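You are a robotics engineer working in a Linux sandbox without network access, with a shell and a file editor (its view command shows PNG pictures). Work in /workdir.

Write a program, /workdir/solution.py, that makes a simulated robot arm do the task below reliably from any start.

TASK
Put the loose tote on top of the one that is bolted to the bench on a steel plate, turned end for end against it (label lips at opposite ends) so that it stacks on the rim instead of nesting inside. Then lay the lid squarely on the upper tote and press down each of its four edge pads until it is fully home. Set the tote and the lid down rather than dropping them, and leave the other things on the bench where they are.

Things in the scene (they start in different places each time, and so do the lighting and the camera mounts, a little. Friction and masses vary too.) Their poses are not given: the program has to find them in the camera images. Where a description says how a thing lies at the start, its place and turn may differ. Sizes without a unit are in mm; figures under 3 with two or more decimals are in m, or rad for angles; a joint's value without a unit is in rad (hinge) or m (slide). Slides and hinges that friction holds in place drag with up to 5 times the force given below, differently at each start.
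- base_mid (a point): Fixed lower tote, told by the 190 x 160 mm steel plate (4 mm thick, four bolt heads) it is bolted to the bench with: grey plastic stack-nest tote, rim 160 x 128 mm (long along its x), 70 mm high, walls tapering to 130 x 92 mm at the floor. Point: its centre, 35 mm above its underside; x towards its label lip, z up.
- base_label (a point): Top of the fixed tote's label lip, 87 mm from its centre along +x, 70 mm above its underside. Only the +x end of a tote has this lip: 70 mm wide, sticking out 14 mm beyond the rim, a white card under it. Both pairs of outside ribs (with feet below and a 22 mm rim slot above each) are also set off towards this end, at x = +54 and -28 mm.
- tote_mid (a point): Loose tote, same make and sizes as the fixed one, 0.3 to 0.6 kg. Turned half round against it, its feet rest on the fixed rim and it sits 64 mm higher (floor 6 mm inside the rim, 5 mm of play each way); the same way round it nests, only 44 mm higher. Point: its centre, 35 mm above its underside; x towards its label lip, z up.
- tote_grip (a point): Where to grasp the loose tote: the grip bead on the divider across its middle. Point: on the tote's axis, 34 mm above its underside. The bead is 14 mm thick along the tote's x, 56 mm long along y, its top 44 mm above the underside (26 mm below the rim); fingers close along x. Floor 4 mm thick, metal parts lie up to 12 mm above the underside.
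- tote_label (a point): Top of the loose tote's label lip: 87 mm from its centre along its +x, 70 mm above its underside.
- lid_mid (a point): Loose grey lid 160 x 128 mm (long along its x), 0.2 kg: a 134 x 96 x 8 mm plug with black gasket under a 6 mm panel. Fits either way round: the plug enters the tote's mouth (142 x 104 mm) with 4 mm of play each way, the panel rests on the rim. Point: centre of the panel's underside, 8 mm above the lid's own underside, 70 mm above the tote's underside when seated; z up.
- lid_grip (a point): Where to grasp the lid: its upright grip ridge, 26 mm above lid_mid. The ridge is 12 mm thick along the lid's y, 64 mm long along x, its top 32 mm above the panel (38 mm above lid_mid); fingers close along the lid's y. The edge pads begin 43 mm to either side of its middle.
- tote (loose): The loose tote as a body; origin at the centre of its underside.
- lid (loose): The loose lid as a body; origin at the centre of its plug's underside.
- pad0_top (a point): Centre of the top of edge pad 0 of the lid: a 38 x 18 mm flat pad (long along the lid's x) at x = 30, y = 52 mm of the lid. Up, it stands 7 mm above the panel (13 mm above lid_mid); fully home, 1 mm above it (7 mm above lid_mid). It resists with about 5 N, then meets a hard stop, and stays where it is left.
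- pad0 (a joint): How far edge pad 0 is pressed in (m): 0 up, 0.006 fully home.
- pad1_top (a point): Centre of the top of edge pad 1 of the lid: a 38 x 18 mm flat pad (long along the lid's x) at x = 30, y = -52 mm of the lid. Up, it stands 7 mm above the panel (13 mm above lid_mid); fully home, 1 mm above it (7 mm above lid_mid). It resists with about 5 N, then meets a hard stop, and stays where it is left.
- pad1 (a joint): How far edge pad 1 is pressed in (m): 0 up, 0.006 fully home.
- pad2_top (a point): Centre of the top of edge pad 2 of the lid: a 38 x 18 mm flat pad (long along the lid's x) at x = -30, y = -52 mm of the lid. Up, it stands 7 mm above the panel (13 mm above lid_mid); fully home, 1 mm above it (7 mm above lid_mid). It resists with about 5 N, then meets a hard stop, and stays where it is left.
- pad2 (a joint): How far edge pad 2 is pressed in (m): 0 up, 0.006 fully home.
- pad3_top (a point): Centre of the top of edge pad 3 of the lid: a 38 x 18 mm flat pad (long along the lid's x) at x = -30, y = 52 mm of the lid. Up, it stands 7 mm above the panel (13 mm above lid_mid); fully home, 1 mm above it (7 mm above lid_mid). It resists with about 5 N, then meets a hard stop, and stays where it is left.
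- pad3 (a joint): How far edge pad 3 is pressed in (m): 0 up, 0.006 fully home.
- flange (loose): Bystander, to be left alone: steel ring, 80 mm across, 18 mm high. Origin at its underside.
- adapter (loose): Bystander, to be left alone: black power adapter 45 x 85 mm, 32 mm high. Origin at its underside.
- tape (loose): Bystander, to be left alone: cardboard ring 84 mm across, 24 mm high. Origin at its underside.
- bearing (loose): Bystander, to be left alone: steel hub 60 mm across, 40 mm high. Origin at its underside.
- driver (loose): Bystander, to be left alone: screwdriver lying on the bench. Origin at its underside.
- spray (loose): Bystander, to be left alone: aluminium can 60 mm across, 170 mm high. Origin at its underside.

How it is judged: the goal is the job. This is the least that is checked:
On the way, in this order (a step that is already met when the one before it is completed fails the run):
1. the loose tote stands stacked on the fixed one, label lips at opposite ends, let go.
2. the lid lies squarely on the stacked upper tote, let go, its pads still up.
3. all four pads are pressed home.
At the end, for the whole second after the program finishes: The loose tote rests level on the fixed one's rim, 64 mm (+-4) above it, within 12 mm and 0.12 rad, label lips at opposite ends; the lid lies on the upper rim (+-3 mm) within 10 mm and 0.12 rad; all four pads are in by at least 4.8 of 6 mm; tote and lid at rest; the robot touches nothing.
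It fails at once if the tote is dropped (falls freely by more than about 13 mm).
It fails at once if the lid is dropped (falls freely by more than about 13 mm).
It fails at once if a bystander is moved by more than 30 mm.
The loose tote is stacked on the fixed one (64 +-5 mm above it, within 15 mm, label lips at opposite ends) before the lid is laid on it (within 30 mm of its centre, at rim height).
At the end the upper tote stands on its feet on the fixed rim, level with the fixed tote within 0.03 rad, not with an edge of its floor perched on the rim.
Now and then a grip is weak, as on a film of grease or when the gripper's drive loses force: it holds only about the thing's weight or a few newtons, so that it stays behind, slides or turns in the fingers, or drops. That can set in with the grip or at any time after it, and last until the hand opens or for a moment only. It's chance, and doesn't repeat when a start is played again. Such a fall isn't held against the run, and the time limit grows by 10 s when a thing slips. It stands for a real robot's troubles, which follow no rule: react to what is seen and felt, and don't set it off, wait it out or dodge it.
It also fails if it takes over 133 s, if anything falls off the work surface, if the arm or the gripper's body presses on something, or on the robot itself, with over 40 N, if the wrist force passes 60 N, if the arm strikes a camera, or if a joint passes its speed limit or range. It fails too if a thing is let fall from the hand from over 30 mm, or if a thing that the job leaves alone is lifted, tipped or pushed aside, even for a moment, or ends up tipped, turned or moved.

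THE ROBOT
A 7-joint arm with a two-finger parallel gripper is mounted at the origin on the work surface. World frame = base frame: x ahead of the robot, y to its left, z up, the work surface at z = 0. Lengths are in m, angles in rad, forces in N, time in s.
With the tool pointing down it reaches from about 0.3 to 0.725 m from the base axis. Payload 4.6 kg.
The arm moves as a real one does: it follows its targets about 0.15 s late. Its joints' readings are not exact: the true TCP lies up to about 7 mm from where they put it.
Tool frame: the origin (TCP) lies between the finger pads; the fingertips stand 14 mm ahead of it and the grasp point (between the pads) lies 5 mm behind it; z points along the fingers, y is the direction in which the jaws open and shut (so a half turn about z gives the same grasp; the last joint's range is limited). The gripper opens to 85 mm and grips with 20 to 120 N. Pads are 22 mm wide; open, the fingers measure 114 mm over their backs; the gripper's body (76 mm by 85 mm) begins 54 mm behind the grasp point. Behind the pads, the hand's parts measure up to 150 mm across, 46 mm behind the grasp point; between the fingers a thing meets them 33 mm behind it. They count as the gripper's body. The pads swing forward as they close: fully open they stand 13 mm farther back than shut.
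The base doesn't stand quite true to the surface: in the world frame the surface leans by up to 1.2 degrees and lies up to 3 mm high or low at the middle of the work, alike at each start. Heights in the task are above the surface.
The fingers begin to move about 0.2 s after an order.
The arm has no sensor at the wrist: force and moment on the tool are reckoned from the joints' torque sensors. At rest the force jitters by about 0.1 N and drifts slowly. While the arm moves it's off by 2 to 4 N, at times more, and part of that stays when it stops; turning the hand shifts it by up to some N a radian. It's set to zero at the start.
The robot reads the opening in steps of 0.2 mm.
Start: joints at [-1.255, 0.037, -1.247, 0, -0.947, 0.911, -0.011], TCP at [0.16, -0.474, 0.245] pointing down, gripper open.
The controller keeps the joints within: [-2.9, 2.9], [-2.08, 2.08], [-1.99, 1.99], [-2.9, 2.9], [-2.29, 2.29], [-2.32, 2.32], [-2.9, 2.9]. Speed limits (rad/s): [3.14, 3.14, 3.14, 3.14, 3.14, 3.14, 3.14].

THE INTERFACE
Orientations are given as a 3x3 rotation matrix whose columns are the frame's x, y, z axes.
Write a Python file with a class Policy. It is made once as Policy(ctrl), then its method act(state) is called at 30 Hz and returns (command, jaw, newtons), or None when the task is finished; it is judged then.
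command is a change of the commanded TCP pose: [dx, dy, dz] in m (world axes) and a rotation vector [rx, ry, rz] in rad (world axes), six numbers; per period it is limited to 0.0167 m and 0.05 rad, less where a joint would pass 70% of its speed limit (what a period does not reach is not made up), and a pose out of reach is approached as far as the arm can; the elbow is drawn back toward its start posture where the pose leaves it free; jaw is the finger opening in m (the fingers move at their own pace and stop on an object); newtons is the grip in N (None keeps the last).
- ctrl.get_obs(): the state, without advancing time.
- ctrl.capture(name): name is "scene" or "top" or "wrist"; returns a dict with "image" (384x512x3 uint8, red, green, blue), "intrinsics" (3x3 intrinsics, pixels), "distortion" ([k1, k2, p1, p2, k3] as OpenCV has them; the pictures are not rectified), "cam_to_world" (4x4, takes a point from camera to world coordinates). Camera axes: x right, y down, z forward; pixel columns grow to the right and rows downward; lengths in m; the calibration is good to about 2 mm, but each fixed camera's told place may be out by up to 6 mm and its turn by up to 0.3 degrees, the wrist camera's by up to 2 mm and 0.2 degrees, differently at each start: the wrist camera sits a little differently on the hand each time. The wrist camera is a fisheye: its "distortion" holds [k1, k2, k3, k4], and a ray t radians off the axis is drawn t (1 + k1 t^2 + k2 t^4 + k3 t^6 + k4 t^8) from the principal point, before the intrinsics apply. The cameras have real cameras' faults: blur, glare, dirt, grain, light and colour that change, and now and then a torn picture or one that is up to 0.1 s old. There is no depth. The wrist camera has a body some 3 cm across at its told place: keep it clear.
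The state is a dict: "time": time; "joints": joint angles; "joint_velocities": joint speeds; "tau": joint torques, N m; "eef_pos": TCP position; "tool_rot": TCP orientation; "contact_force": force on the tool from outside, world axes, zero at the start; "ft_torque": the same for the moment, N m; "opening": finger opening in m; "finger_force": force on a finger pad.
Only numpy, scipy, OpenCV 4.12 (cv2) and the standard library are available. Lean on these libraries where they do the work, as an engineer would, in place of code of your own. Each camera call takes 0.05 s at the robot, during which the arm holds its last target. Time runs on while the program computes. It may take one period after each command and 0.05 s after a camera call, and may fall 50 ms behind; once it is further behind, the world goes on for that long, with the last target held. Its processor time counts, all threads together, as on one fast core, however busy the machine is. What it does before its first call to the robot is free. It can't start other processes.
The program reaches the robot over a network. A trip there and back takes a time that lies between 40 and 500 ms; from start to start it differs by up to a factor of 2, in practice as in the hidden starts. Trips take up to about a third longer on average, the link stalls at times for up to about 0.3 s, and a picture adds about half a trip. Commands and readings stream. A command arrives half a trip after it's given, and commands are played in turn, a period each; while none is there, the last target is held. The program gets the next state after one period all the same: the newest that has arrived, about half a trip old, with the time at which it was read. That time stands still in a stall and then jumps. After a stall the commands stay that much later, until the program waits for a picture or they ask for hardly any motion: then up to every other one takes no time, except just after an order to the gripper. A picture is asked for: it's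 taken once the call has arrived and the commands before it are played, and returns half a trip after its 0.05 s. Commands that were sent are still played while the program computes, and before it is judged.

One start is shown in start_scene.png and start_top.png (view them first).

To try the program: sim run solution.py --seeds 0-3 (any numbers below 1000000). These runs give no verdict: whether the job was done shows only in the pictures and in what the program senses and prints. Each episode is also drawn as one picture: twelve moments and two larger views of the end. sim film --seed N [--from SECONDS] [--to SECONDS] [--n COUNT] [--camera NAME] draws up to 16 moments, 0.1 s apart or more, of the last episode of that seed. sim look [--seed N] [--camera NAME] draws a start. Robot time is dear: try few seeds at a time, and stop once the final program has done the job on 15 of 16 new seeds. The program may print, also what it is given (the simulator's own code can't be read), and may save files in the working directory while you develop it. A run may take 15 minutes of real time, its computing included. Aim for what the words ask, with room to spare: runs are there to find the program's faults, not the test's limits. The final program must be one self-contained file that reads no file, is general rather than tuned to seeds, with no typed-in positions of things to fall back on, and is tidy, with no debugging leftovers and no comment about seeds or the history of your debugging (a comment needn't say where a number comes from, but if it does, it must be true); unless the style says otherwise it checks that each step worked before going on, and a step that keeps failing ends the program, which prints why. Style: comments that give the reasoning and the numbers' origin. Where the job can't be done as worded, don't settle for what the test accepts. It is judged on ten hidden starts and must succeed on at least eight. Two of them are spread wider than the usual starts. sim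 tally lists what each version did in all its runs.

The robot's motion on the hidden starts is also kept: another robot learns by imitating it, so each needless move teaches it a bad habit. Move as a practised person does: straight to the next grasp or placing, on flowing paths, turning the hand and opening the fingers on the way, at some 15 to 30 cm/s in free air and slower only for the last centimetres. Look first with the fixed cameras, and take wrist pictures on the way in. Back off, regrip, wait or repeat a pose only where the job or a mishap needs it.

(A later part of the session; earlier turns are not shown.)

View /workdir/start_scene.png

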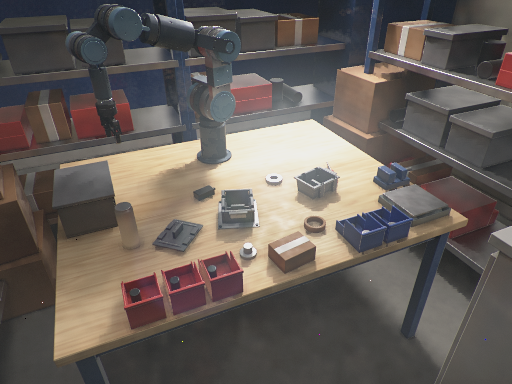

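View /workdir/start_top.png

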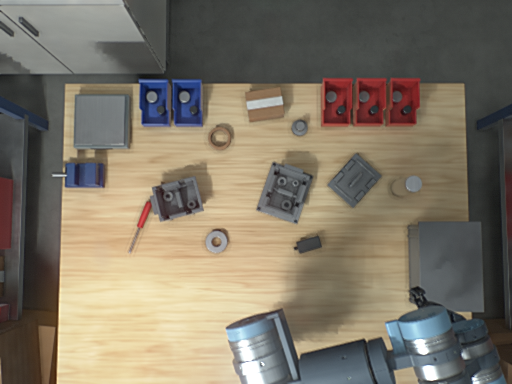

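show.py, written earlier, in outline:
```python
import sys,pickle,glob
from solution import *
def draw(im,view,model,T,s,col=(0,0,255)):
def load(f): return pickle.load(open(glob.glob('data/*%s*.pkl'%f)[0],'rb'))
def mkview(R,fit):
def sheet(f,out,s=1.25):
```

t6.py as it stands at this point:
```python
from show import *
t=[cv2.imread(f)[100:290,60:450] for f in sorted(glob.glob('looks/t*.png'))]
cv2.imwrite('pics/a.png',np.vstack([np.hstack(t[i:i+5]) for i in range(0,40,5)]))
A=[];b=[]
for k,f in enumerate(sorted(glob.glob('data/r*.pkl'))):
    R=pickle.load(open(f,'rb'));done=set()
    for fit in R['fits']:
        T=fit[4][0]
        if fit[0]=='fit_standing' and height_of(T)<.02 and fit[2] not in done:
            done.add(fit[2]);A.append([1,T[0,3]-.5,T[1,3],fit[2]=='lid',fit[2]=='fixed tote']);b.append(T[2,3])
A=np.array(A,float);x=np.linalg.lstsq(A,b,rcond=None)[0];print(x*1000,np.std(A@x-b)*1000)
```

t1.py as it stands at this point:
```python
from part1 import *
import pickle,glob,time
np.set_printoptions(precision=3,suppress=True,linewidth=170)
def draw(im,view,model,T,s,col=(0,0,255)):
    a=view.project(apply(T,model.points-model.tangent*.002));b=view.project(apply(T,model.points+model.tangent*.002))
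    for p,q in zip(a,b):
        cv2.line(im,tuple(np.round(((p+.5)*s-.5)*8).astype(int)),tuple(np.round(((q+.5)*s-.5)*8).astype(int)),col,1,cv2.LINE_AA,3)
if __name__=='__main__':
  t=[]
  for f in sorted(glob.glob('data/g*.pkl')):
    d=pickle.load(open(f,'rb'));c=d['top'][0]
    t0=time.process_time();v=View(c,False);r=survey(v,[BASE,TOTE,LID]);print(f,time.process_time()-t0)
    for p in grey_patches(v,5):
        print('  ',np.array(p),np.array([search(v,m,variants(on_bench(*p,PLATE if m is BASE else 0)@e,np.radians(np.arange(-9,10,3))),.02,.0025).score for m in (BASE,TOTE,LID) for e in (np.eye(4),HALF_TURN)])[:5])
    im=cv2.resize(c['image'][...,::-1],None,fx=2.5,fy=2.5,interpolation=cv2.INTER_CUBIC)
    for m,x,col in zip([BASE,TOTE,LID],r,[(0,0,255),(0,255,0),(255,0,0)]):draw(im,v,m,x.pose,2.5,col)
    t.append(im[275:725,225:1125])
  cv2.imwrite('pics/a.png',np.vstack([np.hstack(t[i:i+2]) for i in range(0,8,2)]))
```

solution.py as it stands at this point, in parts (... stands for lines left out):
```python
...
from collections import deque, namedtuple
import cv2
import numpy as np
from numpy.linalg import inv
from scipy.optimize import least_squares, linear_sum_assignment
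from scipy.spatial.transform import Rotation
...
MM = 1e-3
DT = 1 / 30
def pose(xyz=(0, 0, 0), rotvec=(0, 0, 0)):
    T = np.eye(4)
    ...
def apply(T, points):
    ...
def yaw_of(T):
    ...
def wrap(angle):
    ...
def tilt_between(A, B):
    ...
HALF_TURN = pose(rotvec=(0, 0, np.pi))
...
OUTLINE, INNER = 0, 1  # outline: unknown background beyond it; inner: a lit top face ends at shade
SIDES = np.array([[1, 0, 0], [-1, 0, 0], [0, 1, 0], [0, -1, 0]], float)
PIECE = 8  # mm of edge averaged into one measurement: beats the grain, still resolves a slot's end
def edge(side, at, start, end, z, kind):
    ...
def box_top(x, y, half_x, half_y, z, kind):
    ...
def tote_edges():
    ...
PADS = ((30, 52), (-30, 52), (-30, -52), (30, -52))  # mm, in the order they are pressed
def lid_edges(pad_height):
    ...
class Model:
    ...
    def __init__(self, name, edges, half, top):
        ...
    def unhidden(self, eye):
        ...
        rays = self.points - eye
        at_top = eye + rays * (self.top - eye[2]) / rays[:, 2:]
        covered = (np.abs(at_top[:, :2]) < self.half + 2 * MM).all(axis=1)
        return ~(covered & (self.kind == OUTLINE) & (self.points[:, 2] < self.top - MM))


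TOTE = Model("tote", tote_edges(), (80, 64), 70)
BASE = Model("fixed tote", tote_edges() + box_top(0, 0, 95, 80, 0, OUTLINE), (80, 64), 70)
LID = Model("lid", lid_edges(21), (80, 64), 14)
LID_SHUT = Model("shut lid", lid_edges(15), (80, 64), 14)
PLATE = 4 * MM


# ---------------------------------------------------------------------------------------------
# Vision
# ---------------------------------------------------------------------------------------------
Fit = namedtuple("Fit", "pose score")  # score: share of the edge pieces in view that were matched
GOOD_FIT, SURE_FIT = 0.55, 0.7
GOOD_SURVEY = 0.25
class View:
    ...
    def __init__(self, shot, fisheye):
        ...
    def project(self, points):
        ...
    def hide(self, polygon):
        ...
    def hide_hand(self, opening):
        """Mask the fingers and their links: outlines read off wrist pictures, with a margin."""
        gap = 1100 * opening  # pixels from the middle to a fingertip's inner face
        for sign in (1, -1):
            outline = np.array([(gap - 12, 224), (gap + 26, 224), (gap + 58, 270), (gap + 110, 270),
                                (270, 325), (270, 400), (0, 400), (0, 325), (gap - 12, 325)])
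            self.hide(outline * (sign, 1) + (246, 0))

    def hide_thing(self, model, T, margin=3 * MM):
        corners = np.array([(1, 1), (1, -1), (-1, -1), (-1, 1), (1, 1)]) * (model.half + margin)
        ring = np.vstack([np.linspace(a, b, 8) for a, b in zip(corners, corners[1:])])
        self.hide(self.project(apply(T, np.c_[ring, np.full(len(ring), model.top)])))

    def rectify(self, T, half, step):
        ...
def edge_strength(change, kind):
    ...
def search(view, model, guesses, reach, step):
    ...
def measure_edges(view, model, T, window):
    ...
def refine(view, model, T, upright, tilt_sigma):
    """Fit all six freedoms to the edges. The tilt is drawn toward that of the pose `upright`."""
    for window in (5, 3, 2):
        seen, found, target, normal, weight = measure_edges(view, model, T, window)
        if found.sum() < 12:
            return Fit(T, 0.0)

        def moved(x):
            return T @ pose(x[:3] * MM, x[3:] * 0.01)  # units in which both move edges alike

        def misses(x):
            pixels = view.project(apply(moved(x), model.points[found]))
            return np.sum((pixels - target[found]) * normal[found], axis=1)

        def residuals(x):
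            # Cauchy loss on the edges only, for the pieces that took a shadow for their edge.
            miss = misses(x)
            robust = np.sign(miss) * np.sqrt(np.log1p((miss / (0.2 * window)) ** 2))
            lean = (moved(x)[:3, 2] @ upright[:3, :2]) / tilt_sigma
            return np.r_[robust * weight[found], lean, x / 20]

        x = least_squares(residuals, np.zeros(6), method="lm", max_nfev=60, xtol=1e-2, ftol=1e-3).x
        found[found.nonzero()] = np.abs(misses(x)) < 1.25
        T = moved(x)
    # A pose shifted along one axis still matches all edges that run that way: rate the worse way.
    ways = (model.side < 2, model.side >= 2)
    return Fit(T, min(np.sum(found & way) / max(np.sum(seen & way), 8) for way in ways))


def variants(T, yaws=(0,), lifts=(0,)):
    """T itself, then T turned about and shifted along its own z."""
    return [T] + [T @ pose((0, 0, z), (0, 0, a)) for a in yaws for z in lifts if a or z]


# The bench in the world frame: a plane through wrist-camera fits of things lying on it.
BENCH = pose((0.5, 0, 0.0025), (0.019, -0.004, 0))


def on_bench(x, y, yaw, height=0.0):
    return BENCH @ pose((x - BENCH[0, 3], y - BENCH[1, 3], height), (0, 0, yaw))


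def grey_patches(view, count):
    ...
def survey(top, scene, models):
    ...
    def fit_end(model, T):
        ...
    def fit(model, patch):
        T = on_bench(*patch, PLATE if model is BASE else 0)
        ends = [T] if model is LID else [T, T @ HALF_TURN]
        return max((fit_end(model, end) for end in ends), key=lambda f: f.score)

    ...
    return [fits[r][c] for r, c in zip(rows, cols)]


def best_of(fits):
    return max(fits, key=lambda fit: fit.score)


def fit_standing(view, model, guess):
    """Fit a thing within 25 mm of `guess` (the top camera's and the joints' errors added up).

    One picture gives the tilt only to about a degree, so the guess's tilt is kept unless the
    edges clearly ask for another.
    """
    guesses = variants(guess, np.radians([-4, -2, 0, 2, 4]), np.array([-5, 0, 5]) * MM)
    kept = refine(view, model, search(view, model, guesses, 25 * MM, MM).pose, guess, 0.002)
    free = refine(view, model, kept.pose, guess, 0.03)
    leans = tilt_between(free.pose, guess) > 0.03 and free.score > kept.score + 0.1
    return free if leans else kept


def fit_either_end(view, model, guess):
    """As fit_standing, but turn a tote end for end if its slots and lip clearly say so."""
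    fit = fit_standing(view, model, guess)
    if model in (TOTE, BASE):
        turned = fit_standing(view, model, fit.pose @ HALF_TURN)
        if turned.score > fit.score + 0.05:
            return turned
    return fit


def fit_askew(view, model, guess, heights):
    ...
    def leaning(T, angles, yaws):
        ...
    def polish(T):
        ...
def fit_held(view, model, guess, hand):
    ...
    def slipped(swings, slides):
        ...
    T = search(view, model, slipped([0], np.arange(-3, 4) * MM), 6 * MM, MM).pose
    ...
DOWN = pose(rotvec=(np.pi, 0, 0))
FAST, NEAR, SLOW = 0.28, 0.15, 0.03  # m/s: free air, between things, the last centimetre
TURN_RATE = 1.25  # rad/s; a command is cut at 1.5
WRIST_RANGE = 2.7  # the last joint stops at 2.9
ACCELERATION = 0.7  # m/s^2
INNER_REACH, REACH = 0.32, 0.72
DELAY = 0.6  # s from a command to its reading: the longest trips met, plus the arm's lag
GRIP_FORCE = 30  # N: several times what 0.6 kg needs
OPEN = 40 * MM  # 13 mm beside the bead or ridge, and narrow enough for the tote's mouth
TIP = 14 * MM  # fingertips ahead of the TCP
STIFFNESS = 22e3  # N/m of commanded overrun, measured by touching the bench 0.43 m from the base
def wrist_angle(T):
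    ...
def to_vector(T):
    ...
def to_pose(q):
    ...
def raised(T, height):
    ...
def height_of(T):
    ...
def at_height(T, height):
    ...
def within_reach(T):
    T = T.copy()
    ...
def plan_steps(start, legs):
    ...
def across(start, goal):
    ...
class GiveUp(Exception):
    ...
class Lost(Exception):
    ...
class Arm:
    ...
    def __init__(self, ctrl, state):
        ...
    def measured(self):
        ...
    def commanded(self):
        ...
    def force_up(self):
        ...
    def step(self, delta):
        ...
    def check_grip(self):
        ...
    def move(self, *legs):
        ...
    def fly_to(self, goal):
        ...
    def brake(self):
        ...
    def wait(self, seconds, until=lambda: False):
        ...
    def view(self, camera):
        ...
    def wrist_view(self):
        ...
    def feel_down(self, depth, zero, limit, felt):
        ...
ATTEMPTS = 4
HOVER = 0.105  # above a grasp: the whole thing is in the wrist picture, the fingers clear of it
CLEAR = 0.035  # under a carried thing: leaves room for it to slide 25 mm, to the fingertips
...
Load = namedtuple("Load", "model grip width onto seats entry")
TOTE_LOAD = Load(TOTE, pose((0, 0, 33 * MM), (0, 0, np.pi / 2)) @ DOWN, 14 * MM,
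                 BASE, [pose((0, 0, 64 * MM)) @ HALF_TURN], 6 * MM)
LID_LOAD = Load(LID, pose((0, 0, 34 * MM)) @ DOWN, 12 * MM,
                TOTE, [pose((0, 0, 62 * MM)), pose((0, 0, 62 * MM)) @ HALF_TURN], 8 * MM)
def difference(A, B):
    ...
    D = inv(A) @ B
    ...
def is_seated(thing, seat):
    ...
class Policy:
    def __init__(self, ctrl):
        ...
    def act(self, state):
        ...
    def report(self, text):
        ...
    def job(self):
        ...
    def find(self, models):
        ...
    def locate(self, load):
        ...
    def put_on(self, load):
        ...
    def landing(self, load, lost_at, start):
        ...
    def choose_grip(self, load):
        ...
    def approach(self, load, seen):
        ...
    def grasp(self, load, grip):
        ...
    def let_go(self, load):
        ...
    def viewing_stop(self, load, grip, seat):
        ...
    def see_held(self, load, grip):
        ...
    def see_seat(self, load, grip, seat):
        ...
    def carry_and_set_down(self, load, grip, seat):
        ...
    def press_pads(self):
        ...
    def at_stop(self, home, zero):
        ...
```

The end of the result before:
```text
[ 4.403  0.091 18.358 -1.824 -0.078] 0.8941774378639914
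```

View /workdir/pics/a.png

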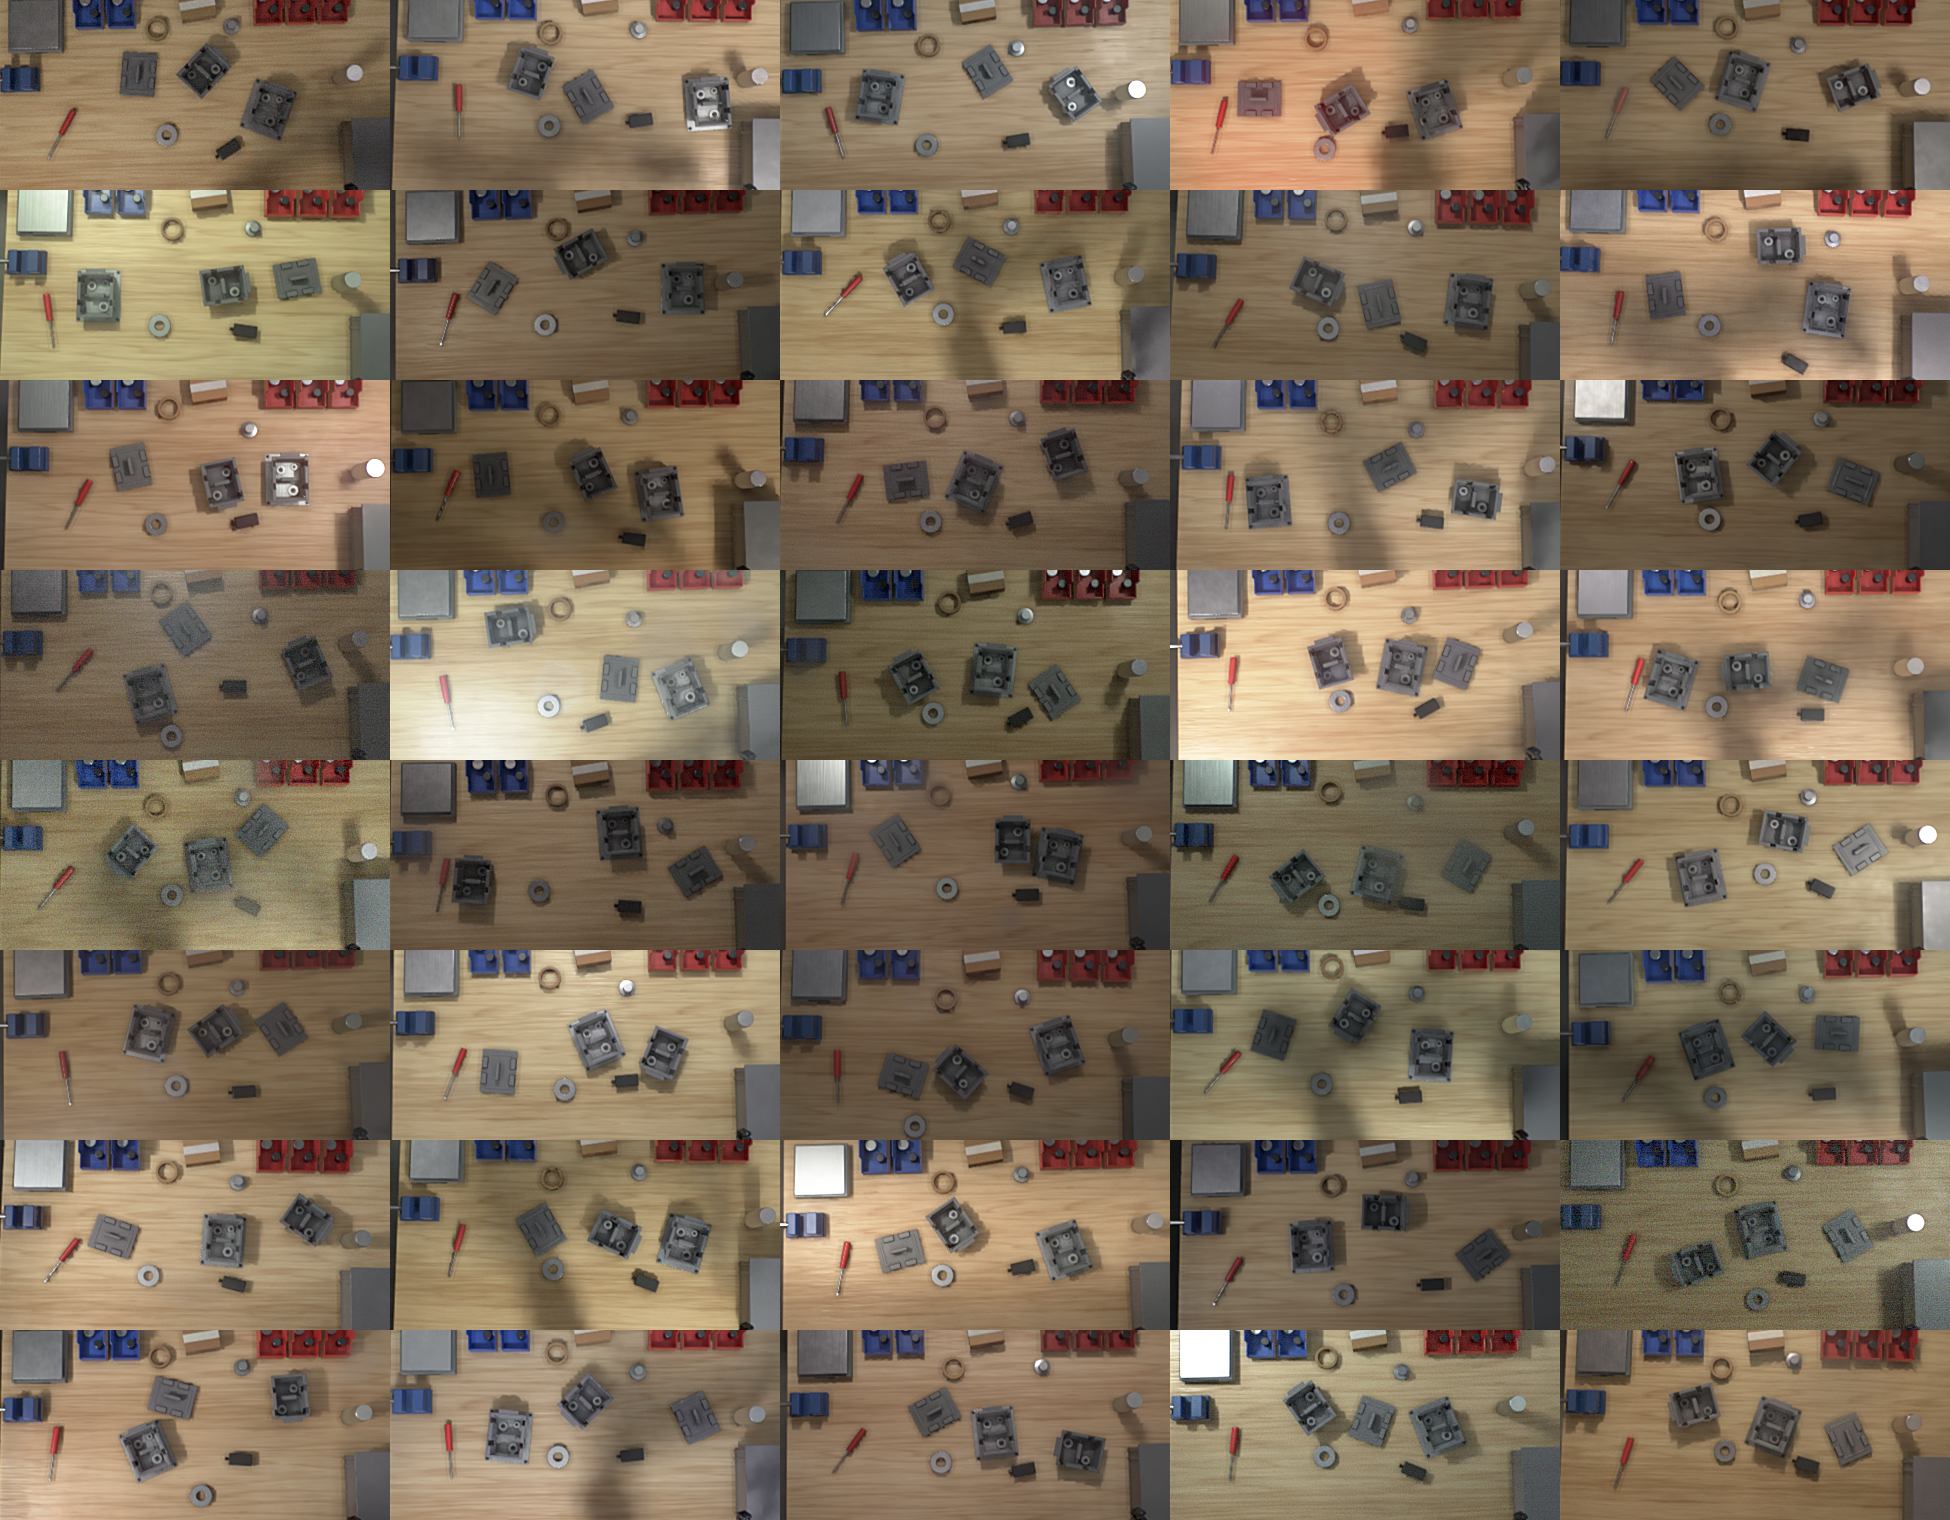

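```bash
cd /workdir; python3 - <<'E'
s=open('part1.py').read()
s=s.replace("box_top(0, 0, 95, 80, 0, OUTLINE)","box_top(0, 0, 95, 80, 4, OUTLINE)").replace("PLATE = 4 * MM\n","").replace("on_bench(*patch, PLATE if model is BASE else 0)","on_bench(*patch)")
s=s.replace("pose((0.5, 0, 0.0025), (0.019, -0.004, 0))","pose((0.5, 0, 0.004), (0.0185, 0, 0))")
s=s.replace('''    # A pose shifted along one axis still matches all edges that run that way: rate the worse way.
    ways = (model.side < 2, model.side >= 2)
    return Fit(T, min(np.sum(found & way) / max(np.sum(seen & way), 8) for way in ways))
''','''    # A pose shifted along one axis still matches the edges that run that way, so the worse way
    # counts double.
    ways = (model.side < 2, model.side >= 2)
    worse, better = sorted(np.sum(found & way) / max(np.sum(seen & way), 8) for way in ways)
    return Fit(T, (2 * worse + better) / 3)
''')
s=s.replace("margin=3 * MM","margin=2 * MM")
open('part1.py','w').write(s)
E
cat part1.py part2.py > solution.py
cat > t7.py <<'E'
from show import *
c=dict(pickle.load(open('data/g3_1058.pkl','rb'))['top'][0]);t=[]
for f in sorted(glob.glob('looks/t*.png')):
    im=cv2.imread(f);c['image']=im[...,::-1].copy();v=View(c,False)
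    r=survey(v,v,[BASE,TOTE,LID]);print(f[7:10],np.array([x.score/2 for x in r]).round(2),end=' | ')
    for m,x,col in zip([BASE,TOTE,LID],r,[(0,0,255),(0,255,0),(255,0,0)]):
        P=v.project(apply(x.pose,np.array([[80,64,0],[80,-64,0],[-80,-64,0],[-80,64,0],[0,0,0],[94,0,0]])*MM+(0,0,m.top))).round().astype(np.int32)
        cv2.polylines(im,[P[:4]],True,col)
        if m is not LID:cv2.circle(im,tuple(P[5]+(P[5]-P[4])//3),2,col,-1)
    t.append(im[100:290,60:450])
cv2.imwrite('pics/a.png',np.vstack([np.hstack(t[i:i+5]) for i in range(0,40,5)]))
E
python3 t7.py
cat > t8.py <<'E'
from show import *
rng=np.random.default_rng(0);ok=[];wr=[];en=[];nar=[]
for f in sorted(glob.glob('data/r*.pkl')):
    R=pickle.load(open(f,'rb'));last=None
    for k,fit in enumerate(R['fits']):
        key=(fit[1],fit[0])
        if key==last or fit[0]!='fit_standing':continue
        last=key
        v=mkview(R,fit);m=M[fit[2]];T=fit[4][0];r=fit_standing(v,m,T);ok.append(r.score)
        for j in range(4):
            a=rng.uniform(0,7);w=fit_standing(v,m,T@pose((.05*np.cos(a),.05*np.sin(a),0),(0,0,rng.choice([0,.3,-.2]))))
            if difference(w.pose,T)[0]>.004:wr.append(w.score)
        if m in(TOTE,BASE):
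            en.append((r.score-fit_standing(v,m,T@HALF_TURN).score,search(v,m,[r.pose],2*MM,MM).score/search(v,m,[r.pose@HALF_TURN],2*MM,MM).score))
        if m is BASE:
            H=R['fits'][k-1][4][0];o=[]
            for mg in (2,7,10,12):
                v=View(R['caps'][fit[1]][1],True);v.hide_hand(.014);v.hide_thing(TOTE,H,mg*MM)
                w=fit_standing(v,m,on_bench(*T[:2,3],yaw_of(T))@pose((.006,-.005,0),(0,0,.03)));D=inv(r.pose)@w.pose;o.append('%.2f %s'%(w.score,(D[:3,3]*1e3).round(1)))
            print(o)
print(np.sort(ok)[:12],np.sort(wr)[-12:],len(wr));en=np.array(en);print(np.sort(en[:,0])[:8],np.sort(en[:,1])[:8])
E
python3 t8.py
```

View /workdir/pics/a.png

```text
100 [0.23 0.3  0.26] | 101 [0.22 0.32 0.27] | 102 [0.22 0.31 0.28] | 103 [0.18 0.3  0.28] | 104 [0.2  0.35 0.27] | 105 [0.25 0.32 0.27] | 106 [0.22 0.3  0.24] | 107 [0.18 0.3  0.29] | 108 [0.26 0.32 0.25] | 109 [0.15 0.34 0.28] | 110 [0.2  0.32 0.3 ] | 111 [0.22 0.27 0.26] | 112 [0.18 0.28 0.29] | 113 [0.19 0.3  0.26] | 114 [0.23 0.32 0.29] | 115 [0.2  0.29 0.2 ] | 116 [0.21 0.3  0.26] | 117 [0.19 0.33 0.29] | 118 [0.18 0.3  0.28] | 119 [0.22 0.28 0.29] | 120 [0.11 0.27 0.25] | 121 [0.23 0.28 0.28] | 122 [0.24 0.32 0.25] | 123 [0.16 0.3  0.22] | 124 [0.22 0.33 0.27] | 125 [0.21 0.3  0.28] | 126 [0.21 0.3  0.26] | 127 [0.22 0.31 0.28] | 128 [0.18 0.27 0.25] | 129 [0.17 0.26 0.25] | 130 [0.19 0.27 0.24] | 131 [0.23 0.29 0.25] | 132 [0.23 0.31 0.28] | 133 [0.21 0.28 0.26] | 134 [0.19 0.29 0.27] | 135 [0.22 0.31 0.29] | 136 [0.23 0.33 0.3 ] | 137 [0.21 0.3  0.27] | 138 [0.22 0.31 0.29] | 139 [0.2  0.3  0.27] | ['0.81 [-0.1 -0.1 -0.1]', '0.82 [-0.3 -0.2  0.2]', '0.81 [-0.3 -0.2  0.1]', '0.79 [-0.4 -0.2  0.2]']
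['0.90 [-0.2  0.1 -0.1]', '0.95 [-0.1  0.1 -0.1]', '0.94 [-0.1  0.1 -0.1]', '0.93 [-0.1  0.1 -0. ]']
['0.87 [-0.2 -0.1 -0.2]', '0.87 [-0.1 -0.1 -0.1]', '0.87 [-0.2 -0.1 -0.1]', '0.86 [-0.2 -0.1 -0.1]']
['0.80 [-0.6 -1.1 -0.1]', '0.80 [-0.6 -1.1 -0. ]', '0.78 [-0.6 -1.1  0.1]', '0.78 [-0.6 -1.2  0.3]']
['0.92 [-0.2 -0.  -0. ]', '0.91 [-0.1 -0.   0. ]', '0.92 [-0.1  0.   0. ]', '0.92 [-0.2  0.   0.2]']
['0.90 [-0.2 -0.1 -0.2]', '0.91 [-0.2 -0.1 -0.2]', '0.91 [-0.2 -0.1 -0.2]', '0.91 [-0.2 -0.1 -0.4]']
['0.99 [-0.2 -0.   0. ]', '0.99 [-0.2 -0.1 -0.2]', '0.96 [-0.1 -0.2 -0.2]', '0.96 [-0.1 -0.2 -0.3]']
['0.74 [-0.1 -0.1 -0. ]', '0.74 [-0.1 -0.   0. ]', '0.76 [ 0.  -0.1 -0. ]', '0.76 [ 0.  -0.1 -0. ]']
[0.717 0.734 0.757 0.757 0.77  0.794 0.795 0.809 0.813 0.822 0.837 0.842] [0.568 0.572 0.594 0.596 0.603 0.604 0.604 0.625 0.659 0.678 0.683 0.835] 232
[0.05  0.069 0.078 0.083 0.102 0.113 0.12  0.125] [1.244 1.333 1.337 1.34  1.345 1.347 1.369 1.402]
```

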